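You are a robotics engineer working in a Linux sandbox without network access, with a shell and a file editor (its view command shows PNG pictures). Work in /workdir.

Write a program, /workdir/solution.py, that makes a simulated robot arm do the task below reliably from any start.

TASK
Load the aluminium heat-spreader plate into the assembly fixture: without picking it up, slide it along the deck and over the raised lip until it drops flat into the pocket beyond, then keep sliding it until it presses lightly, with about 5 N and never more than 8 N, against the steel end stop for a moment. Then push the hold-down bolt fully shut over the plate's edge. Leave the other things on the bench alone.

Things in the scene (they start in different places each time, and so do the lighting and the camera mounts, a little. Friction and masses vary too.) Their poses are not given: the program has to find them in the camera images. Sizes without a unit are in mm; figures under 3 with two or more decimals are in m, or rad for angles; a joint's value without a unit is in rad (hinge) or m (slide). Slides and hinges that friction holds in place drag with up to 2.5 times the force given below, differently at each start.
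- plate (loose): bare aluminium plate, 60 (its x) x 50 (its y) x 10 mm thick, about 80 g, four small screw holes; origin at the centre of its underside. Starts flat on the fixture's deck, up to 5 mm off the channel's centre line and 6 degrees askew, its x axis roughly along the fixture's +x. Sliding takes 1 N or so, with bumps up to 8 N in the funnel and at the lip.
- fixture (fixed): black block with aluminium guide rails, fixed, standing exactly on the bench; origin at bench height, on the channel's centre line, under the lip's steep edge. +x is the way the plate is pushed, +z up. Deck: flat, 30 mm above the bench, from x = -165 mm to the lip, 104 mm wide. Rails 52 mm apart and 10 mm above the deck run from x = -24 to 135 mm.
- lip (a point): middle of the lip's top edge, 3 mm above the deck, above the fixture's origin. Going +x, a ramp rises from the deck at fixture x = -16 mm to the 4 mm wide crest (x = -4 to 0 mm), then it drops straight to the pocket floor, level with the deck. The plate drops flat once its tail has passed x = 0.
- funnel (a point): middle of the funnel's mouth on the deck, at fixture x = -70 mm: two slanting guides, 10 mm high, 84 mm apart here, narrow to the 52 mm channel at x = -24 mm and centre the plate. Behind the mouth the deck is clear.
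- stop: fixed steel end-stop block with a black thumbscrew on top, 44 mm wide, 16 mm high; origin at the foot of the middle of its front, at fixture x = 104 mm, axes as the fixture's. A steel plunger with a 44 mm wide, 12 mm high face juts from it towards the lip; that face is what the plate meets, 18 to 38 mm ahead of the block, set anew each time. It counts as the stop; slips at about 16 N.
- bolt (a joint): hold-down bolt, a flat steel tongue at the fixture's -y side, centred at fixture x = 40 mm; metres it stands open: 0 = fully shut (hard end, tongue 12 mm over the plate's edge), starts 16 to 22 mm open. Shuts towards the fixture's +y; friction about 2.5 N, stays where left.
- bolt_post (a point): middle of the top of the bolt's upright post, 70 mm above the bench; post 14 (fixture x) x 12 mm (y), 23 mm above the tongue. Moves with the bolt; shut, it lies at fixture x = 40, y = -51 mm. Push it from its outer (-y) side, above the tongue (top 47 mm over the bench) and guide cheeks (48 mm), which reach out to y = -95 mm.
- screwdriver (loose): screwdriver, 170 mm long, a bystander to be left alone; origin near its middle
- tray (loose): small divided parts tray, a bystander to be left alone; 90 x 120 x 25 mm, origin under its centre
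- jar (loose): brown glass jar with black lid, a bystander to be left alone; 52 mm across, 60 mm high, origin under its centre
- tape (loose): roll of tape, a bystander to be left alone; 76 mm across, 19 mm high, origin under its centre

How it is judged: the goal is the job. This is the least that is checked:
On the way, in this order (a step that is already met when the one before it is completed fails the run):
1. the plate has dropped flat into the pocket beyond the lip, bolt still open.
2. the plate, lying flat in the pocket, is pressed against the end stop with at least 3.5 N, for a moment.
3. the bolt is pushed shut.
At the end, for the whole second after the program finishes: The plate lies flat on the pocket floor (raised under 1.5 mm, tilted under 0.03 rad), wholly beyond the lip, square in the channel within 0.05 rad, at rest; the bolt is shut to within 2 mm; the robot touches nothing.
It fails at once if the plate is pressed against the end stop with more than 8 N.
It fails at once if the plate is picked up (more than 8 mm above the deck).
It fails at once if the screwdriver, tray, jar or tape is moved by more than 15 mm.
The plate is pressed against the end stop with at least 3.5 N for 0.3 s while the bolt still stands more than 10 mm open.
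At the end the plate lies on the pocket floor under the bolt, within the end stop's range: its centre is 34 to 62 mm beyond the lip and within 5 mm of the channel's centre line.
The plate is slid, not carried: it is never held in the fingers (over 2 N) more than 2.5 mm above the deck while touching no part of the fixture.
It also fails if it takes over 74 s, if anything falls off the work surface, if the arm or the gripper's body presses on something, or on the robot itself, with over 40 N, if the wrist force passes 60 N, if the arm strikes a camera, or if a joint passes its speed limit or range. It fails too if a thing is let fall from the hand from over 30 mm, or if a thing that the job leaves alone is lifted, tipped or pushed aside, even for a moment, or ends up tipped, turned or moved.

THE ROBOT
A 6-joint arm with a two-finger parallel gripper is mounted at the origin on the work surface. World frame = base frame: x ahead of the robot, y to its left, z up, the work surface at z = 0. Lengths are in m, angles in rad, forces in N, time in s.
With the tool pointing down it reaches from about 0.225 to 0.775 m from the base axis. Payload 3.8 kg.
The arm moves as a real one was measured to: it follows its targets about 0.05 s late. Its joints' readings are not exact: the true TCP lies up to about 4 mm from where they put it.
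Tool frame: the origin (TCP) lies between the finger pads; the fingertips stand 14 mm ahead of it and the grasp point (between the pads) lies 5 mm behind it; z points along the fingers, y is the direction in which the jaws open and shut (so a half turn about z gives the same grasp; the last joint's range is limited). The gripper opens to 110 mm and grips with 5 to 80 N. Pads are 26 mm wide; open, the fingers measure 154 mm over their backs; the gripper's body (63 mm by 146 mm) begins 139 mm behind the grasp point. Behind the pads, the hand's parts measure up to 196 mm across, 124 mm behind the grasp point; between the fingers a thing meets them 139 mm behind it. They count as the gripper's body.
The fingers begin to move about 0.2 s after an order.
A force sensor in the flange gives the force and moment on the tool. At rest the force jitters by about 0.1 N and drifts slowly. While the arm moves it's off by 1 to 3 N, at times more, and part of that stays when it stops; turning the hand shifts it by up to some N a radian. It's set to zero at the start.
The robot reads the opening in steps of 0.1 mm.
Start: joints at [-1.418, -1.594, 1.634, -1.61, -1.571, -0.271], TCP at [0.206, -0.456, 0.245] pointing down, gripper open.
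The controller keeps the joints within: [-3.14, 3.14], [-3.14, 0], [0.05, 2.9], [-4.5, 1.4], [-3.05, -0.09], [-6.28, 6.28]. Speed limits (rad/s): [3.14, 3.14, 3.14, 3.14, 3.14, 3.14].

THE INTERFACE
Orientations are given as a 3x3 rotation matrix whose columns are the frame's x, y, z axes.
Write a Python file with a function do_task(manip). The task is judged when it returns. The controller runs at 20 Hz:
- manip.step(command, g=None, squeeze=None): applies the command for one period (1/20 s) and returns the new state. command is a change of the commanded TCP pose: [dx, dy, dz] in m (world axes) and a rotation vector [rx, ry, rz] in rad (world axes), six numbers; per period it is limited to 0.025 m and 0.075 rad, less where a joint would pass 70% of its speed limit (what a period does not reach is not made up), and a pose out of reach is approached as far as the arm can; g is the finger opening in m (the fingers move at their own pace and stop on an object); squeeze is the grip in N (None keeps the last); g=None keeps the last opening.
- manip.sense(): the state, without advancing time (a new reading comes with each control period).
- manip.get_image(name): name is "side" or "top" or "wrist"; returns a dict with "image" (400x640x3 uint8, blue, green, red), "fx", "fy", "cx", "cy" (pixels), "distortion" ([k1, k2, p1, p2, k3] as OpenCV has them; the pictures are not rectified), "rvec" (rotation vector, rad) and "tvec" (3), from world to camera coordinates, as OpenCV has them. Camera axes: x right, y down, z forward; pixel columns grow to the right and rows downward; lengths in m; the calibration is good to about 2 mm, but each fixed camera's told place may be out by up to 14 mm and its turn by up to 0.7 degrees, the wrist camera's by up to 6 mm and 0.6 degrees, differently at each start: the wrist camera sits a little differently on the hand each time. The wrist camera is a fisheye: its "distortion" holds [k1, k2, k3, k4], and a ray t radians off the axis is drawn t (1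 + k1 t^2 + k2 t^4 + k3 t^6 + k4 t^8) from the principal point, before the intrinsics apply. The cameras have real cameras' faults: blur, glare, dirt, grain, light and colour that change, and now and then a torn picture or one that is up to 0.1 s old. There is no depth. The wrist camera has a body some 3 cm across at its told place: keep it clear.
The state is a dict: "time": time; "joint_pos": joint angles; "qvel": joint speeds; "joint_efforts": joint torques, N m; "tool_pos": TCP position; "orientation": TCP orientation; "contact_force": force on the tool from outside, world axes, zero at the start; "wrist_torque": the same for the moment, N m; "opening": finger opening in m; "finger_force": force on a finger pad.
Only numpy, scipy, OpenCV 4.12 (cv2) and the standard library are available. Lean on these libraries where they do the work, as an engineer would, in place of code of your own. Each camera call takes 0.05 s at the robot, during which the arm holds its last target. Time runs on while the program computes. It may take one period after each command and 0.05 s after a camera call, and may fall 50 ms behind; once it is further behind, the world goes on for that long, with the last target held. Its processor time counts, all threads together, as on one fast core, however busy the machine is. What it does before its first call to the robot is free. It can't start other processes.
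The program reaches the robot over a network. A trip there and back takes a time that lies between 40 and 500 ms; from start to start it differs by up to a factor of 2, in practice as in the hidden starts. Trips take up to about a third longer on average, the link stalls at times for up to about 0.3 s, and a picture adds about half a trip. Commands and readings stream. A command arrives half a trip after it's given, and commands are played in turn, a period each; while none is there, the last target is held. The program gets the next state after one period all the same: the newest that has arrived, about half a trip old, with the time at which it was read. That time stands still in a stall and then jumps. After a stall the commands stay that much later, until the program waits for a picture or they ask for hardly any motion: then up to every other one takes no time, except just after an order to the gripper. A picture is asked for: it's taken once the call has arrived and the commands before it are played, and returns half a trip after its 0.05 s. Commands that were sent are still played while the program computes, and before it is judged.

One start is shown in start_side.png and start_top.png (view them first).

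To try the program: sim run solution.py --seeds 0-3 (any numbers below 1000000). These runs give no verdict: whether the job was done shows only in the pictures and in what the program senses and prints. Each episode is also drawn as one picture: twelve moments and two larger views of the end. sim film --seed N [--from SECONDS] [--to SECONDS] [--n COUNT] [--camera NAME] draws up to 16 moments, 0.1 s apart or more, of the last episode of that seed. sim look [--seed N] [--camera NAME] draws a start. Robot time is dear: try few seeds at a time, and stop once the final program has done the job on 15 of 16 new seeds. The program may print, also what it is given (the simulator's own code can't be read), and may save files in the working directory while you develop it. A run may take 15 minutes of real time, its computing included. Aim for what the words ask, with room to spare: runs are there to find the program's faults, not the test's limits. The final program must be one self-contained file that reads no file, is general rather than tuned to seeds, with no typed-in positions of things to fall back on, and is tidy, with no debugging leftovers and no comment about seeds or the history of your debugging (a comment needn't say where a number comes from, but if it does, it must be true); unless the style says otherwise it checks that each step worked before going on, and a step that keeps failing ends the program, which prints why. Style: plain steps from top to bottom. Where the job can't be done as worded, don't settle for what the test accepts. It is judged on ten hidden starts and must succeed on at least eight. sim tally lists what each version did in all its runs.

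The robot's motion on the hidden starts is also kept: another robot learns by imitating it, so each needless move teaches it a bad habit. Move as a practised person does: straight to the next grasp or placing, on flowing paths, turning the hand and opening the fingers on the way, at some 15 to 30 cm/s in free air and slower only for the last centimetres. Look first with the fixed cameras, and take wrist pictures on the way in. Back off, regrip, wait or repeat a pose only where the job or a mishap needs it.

View /workdir/start_side.png

View /workdir/start_top.png

```bash
cd /workdir; ls -la; sim --help; sim run --help; sim look --help; sim film --help; nproc; python3 -c "import cv2,scipy,numpy;print(cv2.__version__,scipy.__version__,numpy.__version__)"; python3 -c "import matplotlib"
```

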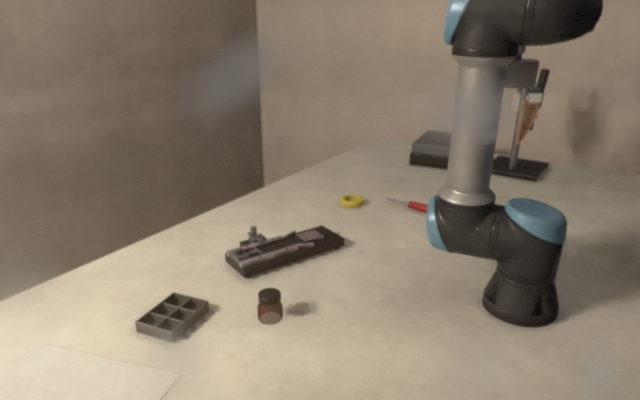

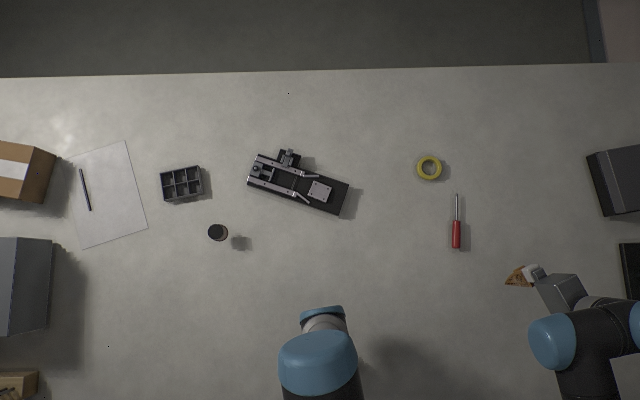

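```text
total 572
drwxr-xr-x  3 agent agent   4096 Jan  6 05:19 .
drwxr-xr-x 23 root  root    4096 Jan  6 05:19 ..
drwxr-xr-x  2 agent agent   4096 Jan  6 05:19 pics
-rw-r--r--  1 agent agent 274315 Jan  1  1970 start_side.png
-rw-r--r--  1 agent agent 297469 Jan  1  1970 start_top.png
usage: sim [-h] {run,look,film,tally} ...

positional arguments:
  {run,look,film,tally}

options:
  -h, --help            show this help message and exit
usage: sim run [-h] [--seeds SEEDS] [--film] program

positional arguments:
  program

options:
  -h, --help     show this help message and exit
  --seeds SEEDS
  --film
usage: sim look [-h] [--seed SEED] [--camera CAMERA]

options:
  -h, --help       show this help message and exit
  --seed SEED
  --camera CAMERA
usage: sim film [-h] [--seed SEED] [--from START] [--to STOP] [--n N]
                [--camera CAMERA]

options:
  -h, --help       show this help message and exit
  --seed SEED
  --from START
  --to STOP
  --n N
  --camera CAMERA
4
4.12.0 1.16.1 2.3.5
Traceback (most recent call last):
  File "<string>", line 1, in <module>
    import matplotlib
ModuleNotFoundError: No module named 'matplotlib'
```

```bash
cd /workdir; for s in 0 1 2; do sim look --seed $s; done; sim look --seed 0 --camera wrist; ls -la . pics; sim tally
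```

```text
picture: /workdir/pics/look_1.png
picture: /workdir/pics/look_2.png
picture: /workdir/pics/look_3.png
picture: /workdir/pics/look_4.png
.:
total 572
drwxr-xr-x  3 agent agent   4096 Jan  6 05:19 .
drwxr-xr-x 23 root  root    4096 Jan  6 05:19 ..
drwxr-xr-x  2 agent agent   4096 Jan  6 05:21 pics
-rw-r--r--  1 agent agent 274315 Jan  1  1970 start_side.png
-rw-r--r--  1 agent agent 297469 Jan  1  1970 start_top.png

pics:
total 1080
drwxr-xr-x 2 agent agent   4096 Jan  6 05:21 .
drwxr-xr-x 3 agent agent   4096 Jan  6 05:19 ..
-rw-r--r-- 1 agent agent 272884 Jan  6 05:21 look_1.png
-rw-r--r-- 1 agent agent 257739 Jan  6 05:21 look_2.png
-rw-r--r-- 1 agent agent 275595 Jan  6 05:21 look_3.png
-rw-r--r-- 1 agent agent 285224 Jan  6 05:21 look_4.png
no runs yet
```

View /workdir/pics/look_1.png

View /workdir/pics/look_2.png

View /workdir/pics/look_4.png

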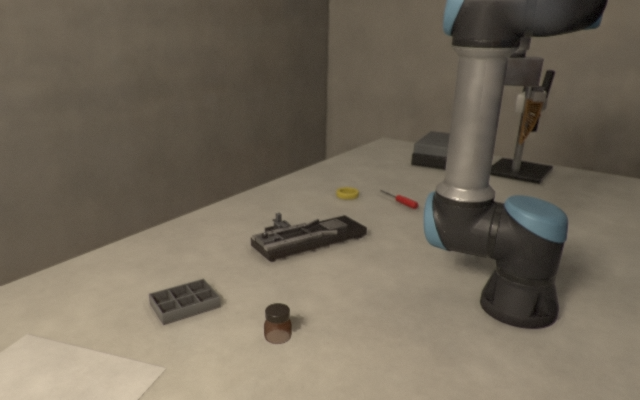

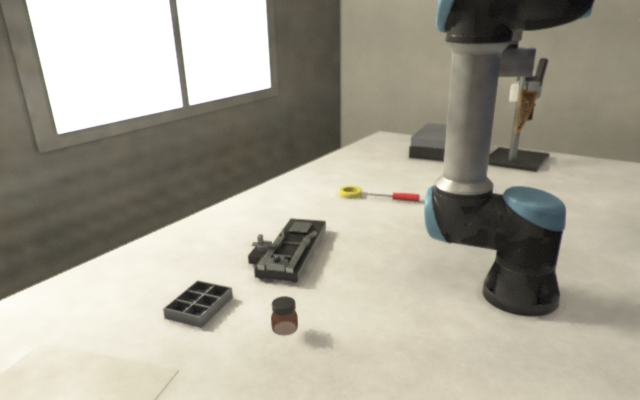

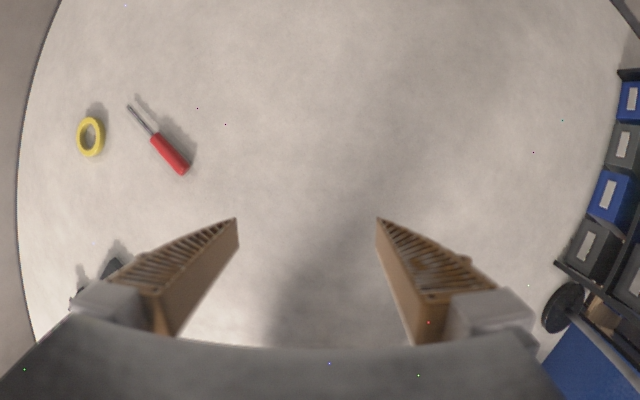

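```bash
cd /workdir; mkdir -p data dev; cat > dev/cap.py <<'E'
import pickle, time, os, numpy as np
def do_task(manip):
    s=manip.sense(); print({k:np.round(v,4).tolist() for k,v in s.items()})
    d={'state':s}
    for n in ('top','side','wrist'):
        d[n]=manip.get_image(n)
        print(n,manip.sense()['time'],{k:np.round(v,4).tolist() for k,v in d[n].items() if k!='image'})
    tag='%.3f'%time.time()
    print(tag)
    pickle.dump(d,open('/workdir/data/cap_%s.pkl'%tag,'wb'))
E
time sim run dev/cap.py --seeds 0-7; ls data pics
```

```text
seed 0: ran (1.73 s)
  peaks (forces smoothed over 0.04 s; joint_speed as a share of its limit): {'wrist_N': 0.03, 'joint_speed': 0.0}
  printed:
    {'time': 0.0, 'joint_pos': [-1.4183, -1.5943, 1.6338, -1.6103, -1.5708, -0.2713], 'qvel': [0.0018, -0.0012, -0.0045, -0.001, -0.0037, -0.0003], 'joint_efforts': [0.0106, -23.2409, -24.5624, -2.8213, -0.011, 0.0052], 'tool_pos': [0.2056, -0.4558, 0.2451], 'orientation': [[-0.4112, 0.9115, -0.0], [0.9115, 0.4112, 0.0], [0.0, -0.0, -1.0]], 'contact_force': [0.0, 0.0, 0.0], 'wrist_torque': [-0.0, -0.0005, 0.0003], 'finger_force': 0.0, 'opening': 0.1105}
    top 0.1083 {'fx': 384.4833, 'fy': 384.4833, 'cx': 319.5, 'cy': 199.5, 'distortion': [-0.0, 0.0, 0.0, 0.0, 0.0], 'rvec': [2.1103, -2.1377, 0.2023], 'tvec': [0.0121, 0.5194, 1.1179]}
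    side 0.2583 {'fx': 493.2222, 'fy': 493.2222, 'cx': 314.9444, 'cy': 219.1667, 'distortion': [0.0107, 0.0, 0.0, 0.0, 0.0], 'rvec': [0.7356, -2.274, 1.5042], 'tvec': [0.423, 0.171, 1.03]}
    wrist 0.4 {'fx': 299.62, 'fy': 299.74, 'cx': 330.312, 'cy': 198.72, 'distortion': [-0.0232, -0.0004, -0.0001, -0.0005], 'rvec': [-0.6455, 3.0068, 0.3403], 'tvec': [-0.0188, 0.4583, 0.57]}
    1799212884.793
seed 1: ran (1.9 s)
  peaks (forces smoothed over 0.04 s; joint_speed as a share of its limit): {'wrist_N': 0.03, 'joint_speed': 0.0}
  printed:
    {'time': 0.0, 'joint_pos': [-1.4183, -1.5943, 1.6338, -1.6103, -1.5708, -0.2713], 'qvel': [-0.0008, 0.0007, -0.004, 0.0004, 0.0036, 0.0031], 'joint_efforts': [0.0133, -23.2578, -24.5561, -2.8194, 0.0032, 0.012], 'tool_pos': [0.2056, -0.4558, 0.2451], 'orientation': [[-0.4112, 0.9115, -0.0], [0.9115, 0.4112, -0.0], [-0.0, -0.0, -1.0]], 'contact_force': [0.0, 0.0, 0.0], 'wrist_torque': [0.0059, 0.0039, 0.0022], 'finger_force': 0.0, 'opening': 0.1105}
    top 0.15 {'fx': 384.4833, 'fy': 384.4833, 'cx': 319.5, 'cy': 199.5, 'distortion': [-0.0, 0.0, 0.0, 0.0, 0.0], 'rvec': [2.0927, -2.1361, 0.2], 'tvec': [0.0405, 0.5048, 1.1328]}
    side 0.35 {'fx': 493.2222, 'fy': 493.2222, 'cx': 314.9444, 'cy': 219.1667, 'distortion': [0.0107, 0.0, 0.0, 0.0, 0.0], 'rvec': [0.6798, -2.2822, 1.4863], 'tvec': [0.4311, 0.1594, 1.0496]}
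    wrist 0.55 {'fx': 299.62, 'fy': 299.74, 'cx': 330.312, 'cy': 198.72, 'distortion': [-0.0232, -0.0004, -0.0001, -0.0005], 'rvec': [-0.6455, 3.0068, 0.3403], 'tvec': [-0.0188, 0.4583, 0.57]}
    1799212885.116
seed 2: ran (1.72 s)
  peaks (forces smoothed over 0.04 s; joint_speed as a share of its limit): {'wrist_N': 0.03, 'joint_speed': 0.0}
  printed:
    {'time': 0.0, 'joint_pos': [-1.4183, -1.5943, 1.6338, -1.6103, -1.5708, -0.2713], 'qvel': [-0.0013, -0.0017, 0.0017, 0.002, 0.0018, -0.0031], 'joint_efforts': [0.0106, -23.2692, -24.5629, -2.8215, -0.0098, -0.0093], 'tool_pos': [0.2056, -0.4558, 0.2451], 'orientation': [[-0.4112, 0.9115, -0.0], [0.9115, 0.4112, 0.0], [0.0, -0.0, -1.0]], 'contact_force': [0.0, 0.0, 0.0], 'wrist_torque': [-0.0001, 0.0009, 0.0006], 'finger_force': 0.0, 'opening': 0.1105}
    top 0.1167 {'fx': 384.4833, 'fy': 384.4833, 'cx': 319.5, 'cy': 199.5, 'distortion': [-0.0, 0.0, 0.0, 0.0, 0.0], 'rvec': [2.1463, -2.1131, 0.2346], 'tvec': [0.0008, 0.5251, 1.1445]}
    side 0.2583 {'fx': 493.2222, 'fy': 493.2222, 'cx': 314.9444, 'cy': 219.1667, 'distortion': [0.0107, 0.0, 0.0, 0.0, 0.0], 'rvec': [0.7153, -2.2787, 1.4828], 'tvec': [0.443, 0.1809, 1.0625]}
    wrist 0.4 {'fx': 299.62, 'fy': 299.74, 'cx': 330.312, 'cy': 198.72, 'distortion': [-0.0232, -0.0004, -0.0001, -0.0005], 'rvec': [-0.6455, 3.0068, 0.3403], 'tvec': [-0.0188, 0.4582, 0.57]}
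    1799212884.872
seed 3: ran (1.73 s)
  peaks (forces smoothed over 0.04 s; joint_speed as a share of its limit): {'wrist_N': 0.03, 'joint_speed': 0.0}
  printed:
    {'time': 0.0, 'joint_pos': [-1.4183, -1.5943, 1.6338, -1.6103, -1.5708, -0.2713], 'qvel': [-0.0019, 0.0019, -0.0003, 0.0027, -0.0013, -0.0022], 'joint_efforts': [-0.0002, -23.2883, -24.5658, -2.8071, -0.0037, -0.0018], 'tool_pos': [0.2056, -0.4558, 0.2451], 'orientation': [[-0.4112, 0.9115, 0.0], [0.9115, 0.4112, -0.0], [-0.0, 0.0, -1.0]], 'contact_force': [0.0, 0.0, 0.0], 'wrist_torque': [-0.0046, 0.0007, 0.0035], 'finger_force': 0.0, 'opening': 0.1105}
    top 0.1167 {'fx': 384.4833, 'fy': 384.4833, 'cx': 319.5, 'cy': 199.5, 'distortion': [-0.0, 0.0, 0.0, 0.0, 0.0], 'rvec': [2.1602, -2.1105, 0.1685], 'tvec': [0.0153, 0.4981, 1.1583]}
    side 0.25 {'fx': 493.2222, 'fy': 493.2222, 'cx': 314.9444, 'cy': 219.1667, 'distortion': [0.0107, 0.0, 0.0, 0.0, 0.0], 'rvec': [0.7034, -2.25, 1.5447], 'tvec': [0.413, 0.194, 1.0651]}
    wrist 0.4 {'fx': 299.62, 'fy': 299.74, 'cx': 330.312, 'cy': 198.72, 'distortion': [-0.0232, -0.0004, -0.0001, -0.0005], 'rvec': [-0.6455, 3.0068, 0.3403], 'tvec': [-0.0188, 0.4583, 0.57]}
    1799212885.101
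seed 4: ran (1.82 s)
  peaks (forces smoothed over 0.04 s; joint_speed as a share of its limit): {'wrist_N': 0.03, 'joint_speed': 0.0}
  printed:
    {'time': 0.0, 'joint_pos': [-1.4183, -1.5943, 1.6338, -1.6103, -1.5708, -0.2713], 'qvel': [-0.0005, 0.0009, -0.0018, -0.0011, -0.0023, 0.0007], 'joint_efforts': [0.0084, -23.2792, -24.5659, -2.8164, -0.0213, -0.0071], 'tool_pos': [0.2056, -0.4558, 0.2451], 'orientation': [[-0.4112, 0.9115, -0.0], [0.9115, 0.4112, 0.0], [0.0, 0.0, -1.0]], 'contact_force': [0.0, 0.0, 0.0], 'wrist_torque': [0.0008, -0.0015, 0.0072], 'finger_force': 0.0, 'opening': 0.1105}
    top 0.1333 {'fx': 384.4833, 'fy': 384.4833, 'cx': 319.5, 'cy': 199.5, 'distortion': [-0.0, 0.0, 0.0, 0.0, 0.0], 'rvec': [2.2068, -2.0178, 0.2026], 'tvec': [-0.0183, 0.5093, 1.1317]}
    side 0.3083 {'fx': 493.2222, 'fy': 493.2222, 'cx': 314.9444, 'cy': 219.1667, 'distortion': [0.0107, 0.0, 0.0, 0.0, 0.0], 'rvec': [0.6999, -2.309, 1.4856], 'tvec': [0.4089, 0.1757, 1.0343]}
    wrist 0.4833 {'fx': 299.62, 'fy': 299.74, 'cx': 330.312, 'cy': 198.72, 'distortion': [-0.0232, -0.0004, -0.0001, -0.0005], 'rvec': [-0.6455, 3.0068, 0.3403], 'tvec': [-0.0188, 0.4583, 0.57]}
    1799212887.192
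seed 5: ran (1.72 s)
  peaks (forces smoothed over 0.04 s; joint_speed as a share of its limit): {'wrist_N': 0.03, 'joint_speed': 0.0}
  printed:
    {'time': 0.0, 'joint_pos': [-1.4183, -1.5943, 1.6338, -1.6103, -1.5708, -0.2713], 'qvel': [0.0009, 0.0041, -0.0026, -0.0028, 0.0006, -0.0003], 'joint_efforts': [0.0096, -23.3028, -24.5788, -2.8105, -0.0248, 0.006], 'tool_pos': [0.2056, -0.4558, 0.2451], 'orientation': [[-0.4112, 0.9115, 0.0], [0.9115, 0.4112, -0.0], [-0.0, 0.0, -1.0]], 'contact_force': [0.0, 0.0, 0.0], 'wrist_torque': [-0.0069, -0.0024, -0.0006], 'finger_force': 0.0, 'opening': 0.1105}
    top 0.1167 {'fx': 384.4833, 'fy': 384.4833, 'cx': 319.5, 'cy': 199.5, 'distortion': [-0.0, 0.0, 0.0, 0.0, 0.0], 'rvec': [2.1111, -2.1535, 0.218], 'tvec': [0.0187, 0.5045, 1.1265]}
    side 0.2583 {'fx': 493.2222, 'fy': 493.2222, 'cx': 314.9444, 'cy': 219.1667, 'distortion': [0.0107, 0.0, 0.0, 0.0, 0.0], 'rvec': [0.6735, -2.2599, 1.4899], 'tvec': [0.4256, 0.1778, 1.0537]}
    wrist 0.4 {'fx': 299.62, 'fy': 299.74, 'cx': 330.312, 'cy': 198.72, 'distortion': [-0.0232, -0.0004, -0.0001, -0.0005], 'rvec': [-0.6455, 3.0068, 0.3403], 'tvec': [-0.0188, 0.4582, 0.57]}
    1799212887.251
seed 6: ran (1.75 s)
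  peaks (forces smoothed over 0.04 s; joint_speed as a share of its limit): {'wrist_N': 0.03, 'joint_speed': 0.0}
  printed:
    {'time': 0.0, 'joint_pos': [-1.4183, -1.5943, 1.6338, -1.6103, -1.5708, -0.2713], 'qvel': [-0.0022, 0.0033, -0.0004, -0.0014, -0.0018, 0.0009], 'joint_efforts': [0.0043, -23.2806, -24.5638, -2.8044, 0.0025, 0.0058], 'tool_pos': [0.2056, -0.4558, 0.2451], 'orientation': [[-0.4112, 0.9115, -0.0], [0.9115, 0.4112, -0.0], [-0.0, -0.0, -1.0]], 'contact_force': [0.0, 0.0, 0.0], 'wrist_torque': [0.0009, -0.0046, 0.0032], 'finger_force': 0.0, 'opening': 0.1105}
    top 0.1167 {'fx': 384.4833, 'fy': 384.4833, 'cx': 319.5, 'cy': 199.5, 'distortion': [-0.0, 0.0, 0.0, 0.0, 0.0], 'rvec': [2.1502, -2.1153, 0.1937], 'tvec': [-0.0059, 0.5177, 1.1352]}
    side 0.2667 {'fx': 493.2222, 'fy': 493.2222, 'cx': 314.9444, 'cy': 219.1667, 'distortion': [0.0107, 0.0, 0.0, 0.0, 0.0], 'rvec': [0.7118, -2.2666, 1.5337], 'tvec': [0.4093, 0.2047, 1.0481]}
    wrist 0.4167 {'fx': 299.62, 'fy': 299.74, 'cx': 330.312, 'cy': 198.72, 'distortion': [-0.0232, -0.0004, -0.0001, -0.0005], 'rvec': [-0.6455, 3.0068, 0.3403], 'tvec': [-0.0188, 0.4583, 0.57]}
    1799212887.633
seed 7: ran (1.78 s)
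  peaks (forces smoothed over 0.04 s; joint_speed as a share of its limit): {'wrist_N': 0.03, 'joint_speed': 0.0}
  printed:
    {'time': 0.0, 'joint_pos': [-1.4183, -1.5943, 1.6338, -1.6103, -1.5708, -0.2713], 'qvel': [-0.0016, 0.0002, -0.0005, 0.0009, 0.0026, -0.0025], 'joint_efforts': [0.008, -23.266, -24.5742, -2.7921, -0.0197, -0.0179], 'tool_pos': [0.2056, -0.4558, 0.2451], 'orientation': [[-0.4112, 0.9115, -0.0], [0.9115, 0.4112, -0.0], [-0.0, -0.0, -1.0]], 'contact_force': [0.0, 0.0, 0.0], 'wrist_torque': [0.0055, -0.0019, -0.0051], 'finger_force': 0.0, 'opening': 0.1105}
    top 0.125 {'fx': 384.4833, 'fy': 384.4833, 'cx': 319.5, 'cy': 199.5, 'distortion': [-0.0, 0.0, 0.0, 0.0, 0.0], 'rvec': [2.1387, -2.0715, 0.2045], 'tvec': [0.0138, 0.5108, 1.1143]}
    side 0.2917 {'fx': 493.2222, 'fy': 493.2222, 'cx': 314.9444, 'cy': 219.1667, 'distortion': [0.0107, 0.0, 0.0, 0.0, 0.0], 'rvec': [0.6963, -2.2817, 1.4539], 'tvec': [0.4294, 0.1505, 1.0478]}
    wrist 0.45 {'fx': 299.62, 'fy': 299.74, 'cx': 330.312, 'cy': 198.72, 'distortion': [-0.0232, -0.0004, -0.0001, -0.0005], 'rvec': [-0.6455, 3.0068, 0.3403], 'tvec': [-0.0188, 0.4583, 0.57]}
    1799212887.730
8 run
data:
cap_1799212884.793.pkl
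cap_1799212884.872.pkl
cap_1799212885.101.pkl
cap_1799212885.116.pkl
cap_1799212887.192.pkl
cap_1799212887.251.pkl
cap_1799212887.633.pkl
cap_1799212887.730.pkl

pics:
look_1.png
look_2.png
look_3.png
look_4.png

real	0m5.255s
user	0m0.024s
sys	0m0.000s
```

```bash
cd /workdir; cat > dev/v1.py <<'E'
import pickle,glob,cv2,numpy as np
order=['884.793','885.116','884.872','885.101','887.192','887.251','887.633','887.730']
import os
for i,o in enumerate(order):
    f=glob.glob('data/cap_*%s.pkl'%o)
    if f: os.rename(f[0],'data/s%d.pkl'%i)
T=[];F=[]
for i in range(8):
    d=pickle.load(open('data/s%d.pkl'%i,'rb'));c=d['top']
    K=np.array([[c['fx'],0,c['cx']],[0,c['fy'],c['cy']],[0,0,1]])
    xs,ys=np.meshgrid(np.linspace(.3,-.3,480),np.linspace(.8,.3,400))
    P=np.stack([ys,xs,np.full_like(xs,.03)],-1).reshape(-1,3)
    uv=cv2.projectPoints(P,np.array(c['rvec']),np.array(c['tvec']),K,np.array(c['distortion']))[0].reshape(400,480,2).astype('f4')
    T.append(cv2.remap(c['image'],uv[...,0],uv[...,1],cv2.INTER_CUBIC));F.append(c['image'])
    R=cv2.Rodrigues(np.array(c['rvec']))[0];print(-R.T@c['tvec'])
cv2.imwrite('pics/a.png',np.vstack([np.hstack(T[:4]),np.hstack(T[4:])]))
cv2.imwrite('pics/b.png',np.vstack([np.hstack(F[i:i+2]) for i in (0,2,4,6)]))
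c=d['wrist'];s=d['state'];R=cv2.Rodrigues(np.array(c['rvec']))[0];C=-R.T@c['tvec'];O=np.array(s['orientation'])
print(O.T@(C-s['tool_pos']));print(O.T@R.T)
E
python3 dev/v1.py
```

View /workdir/pics/a.png

View /workdir/pics/b.png

```text
[0.30189478 0.00950511 1.1951609 ]
[0.27449455 0.02309753 1.20986834]
[0.29293708 0.03622699 1.22411574]
[0.30503592 0.01992678 1.2233384 ]
[0.27719119 0.00883314 1.20976068]
[0.28860172 0.03232965 1.19978406]
[0.31223084 0.00832885 1.20791548]
[0.26927958 0.00944248 1.19595591]
[-0.07405841 -0.01917306 -0.20807037]
[[ 8.20211749e-04  9.74695515e-01  2.23535187e-01]
 [-9.99999633e-01  8.54867074e-04 -5.82622164e-05]
 [-2.47880792e-04 -2.23535057e-01  9.74695859e-01]]
```

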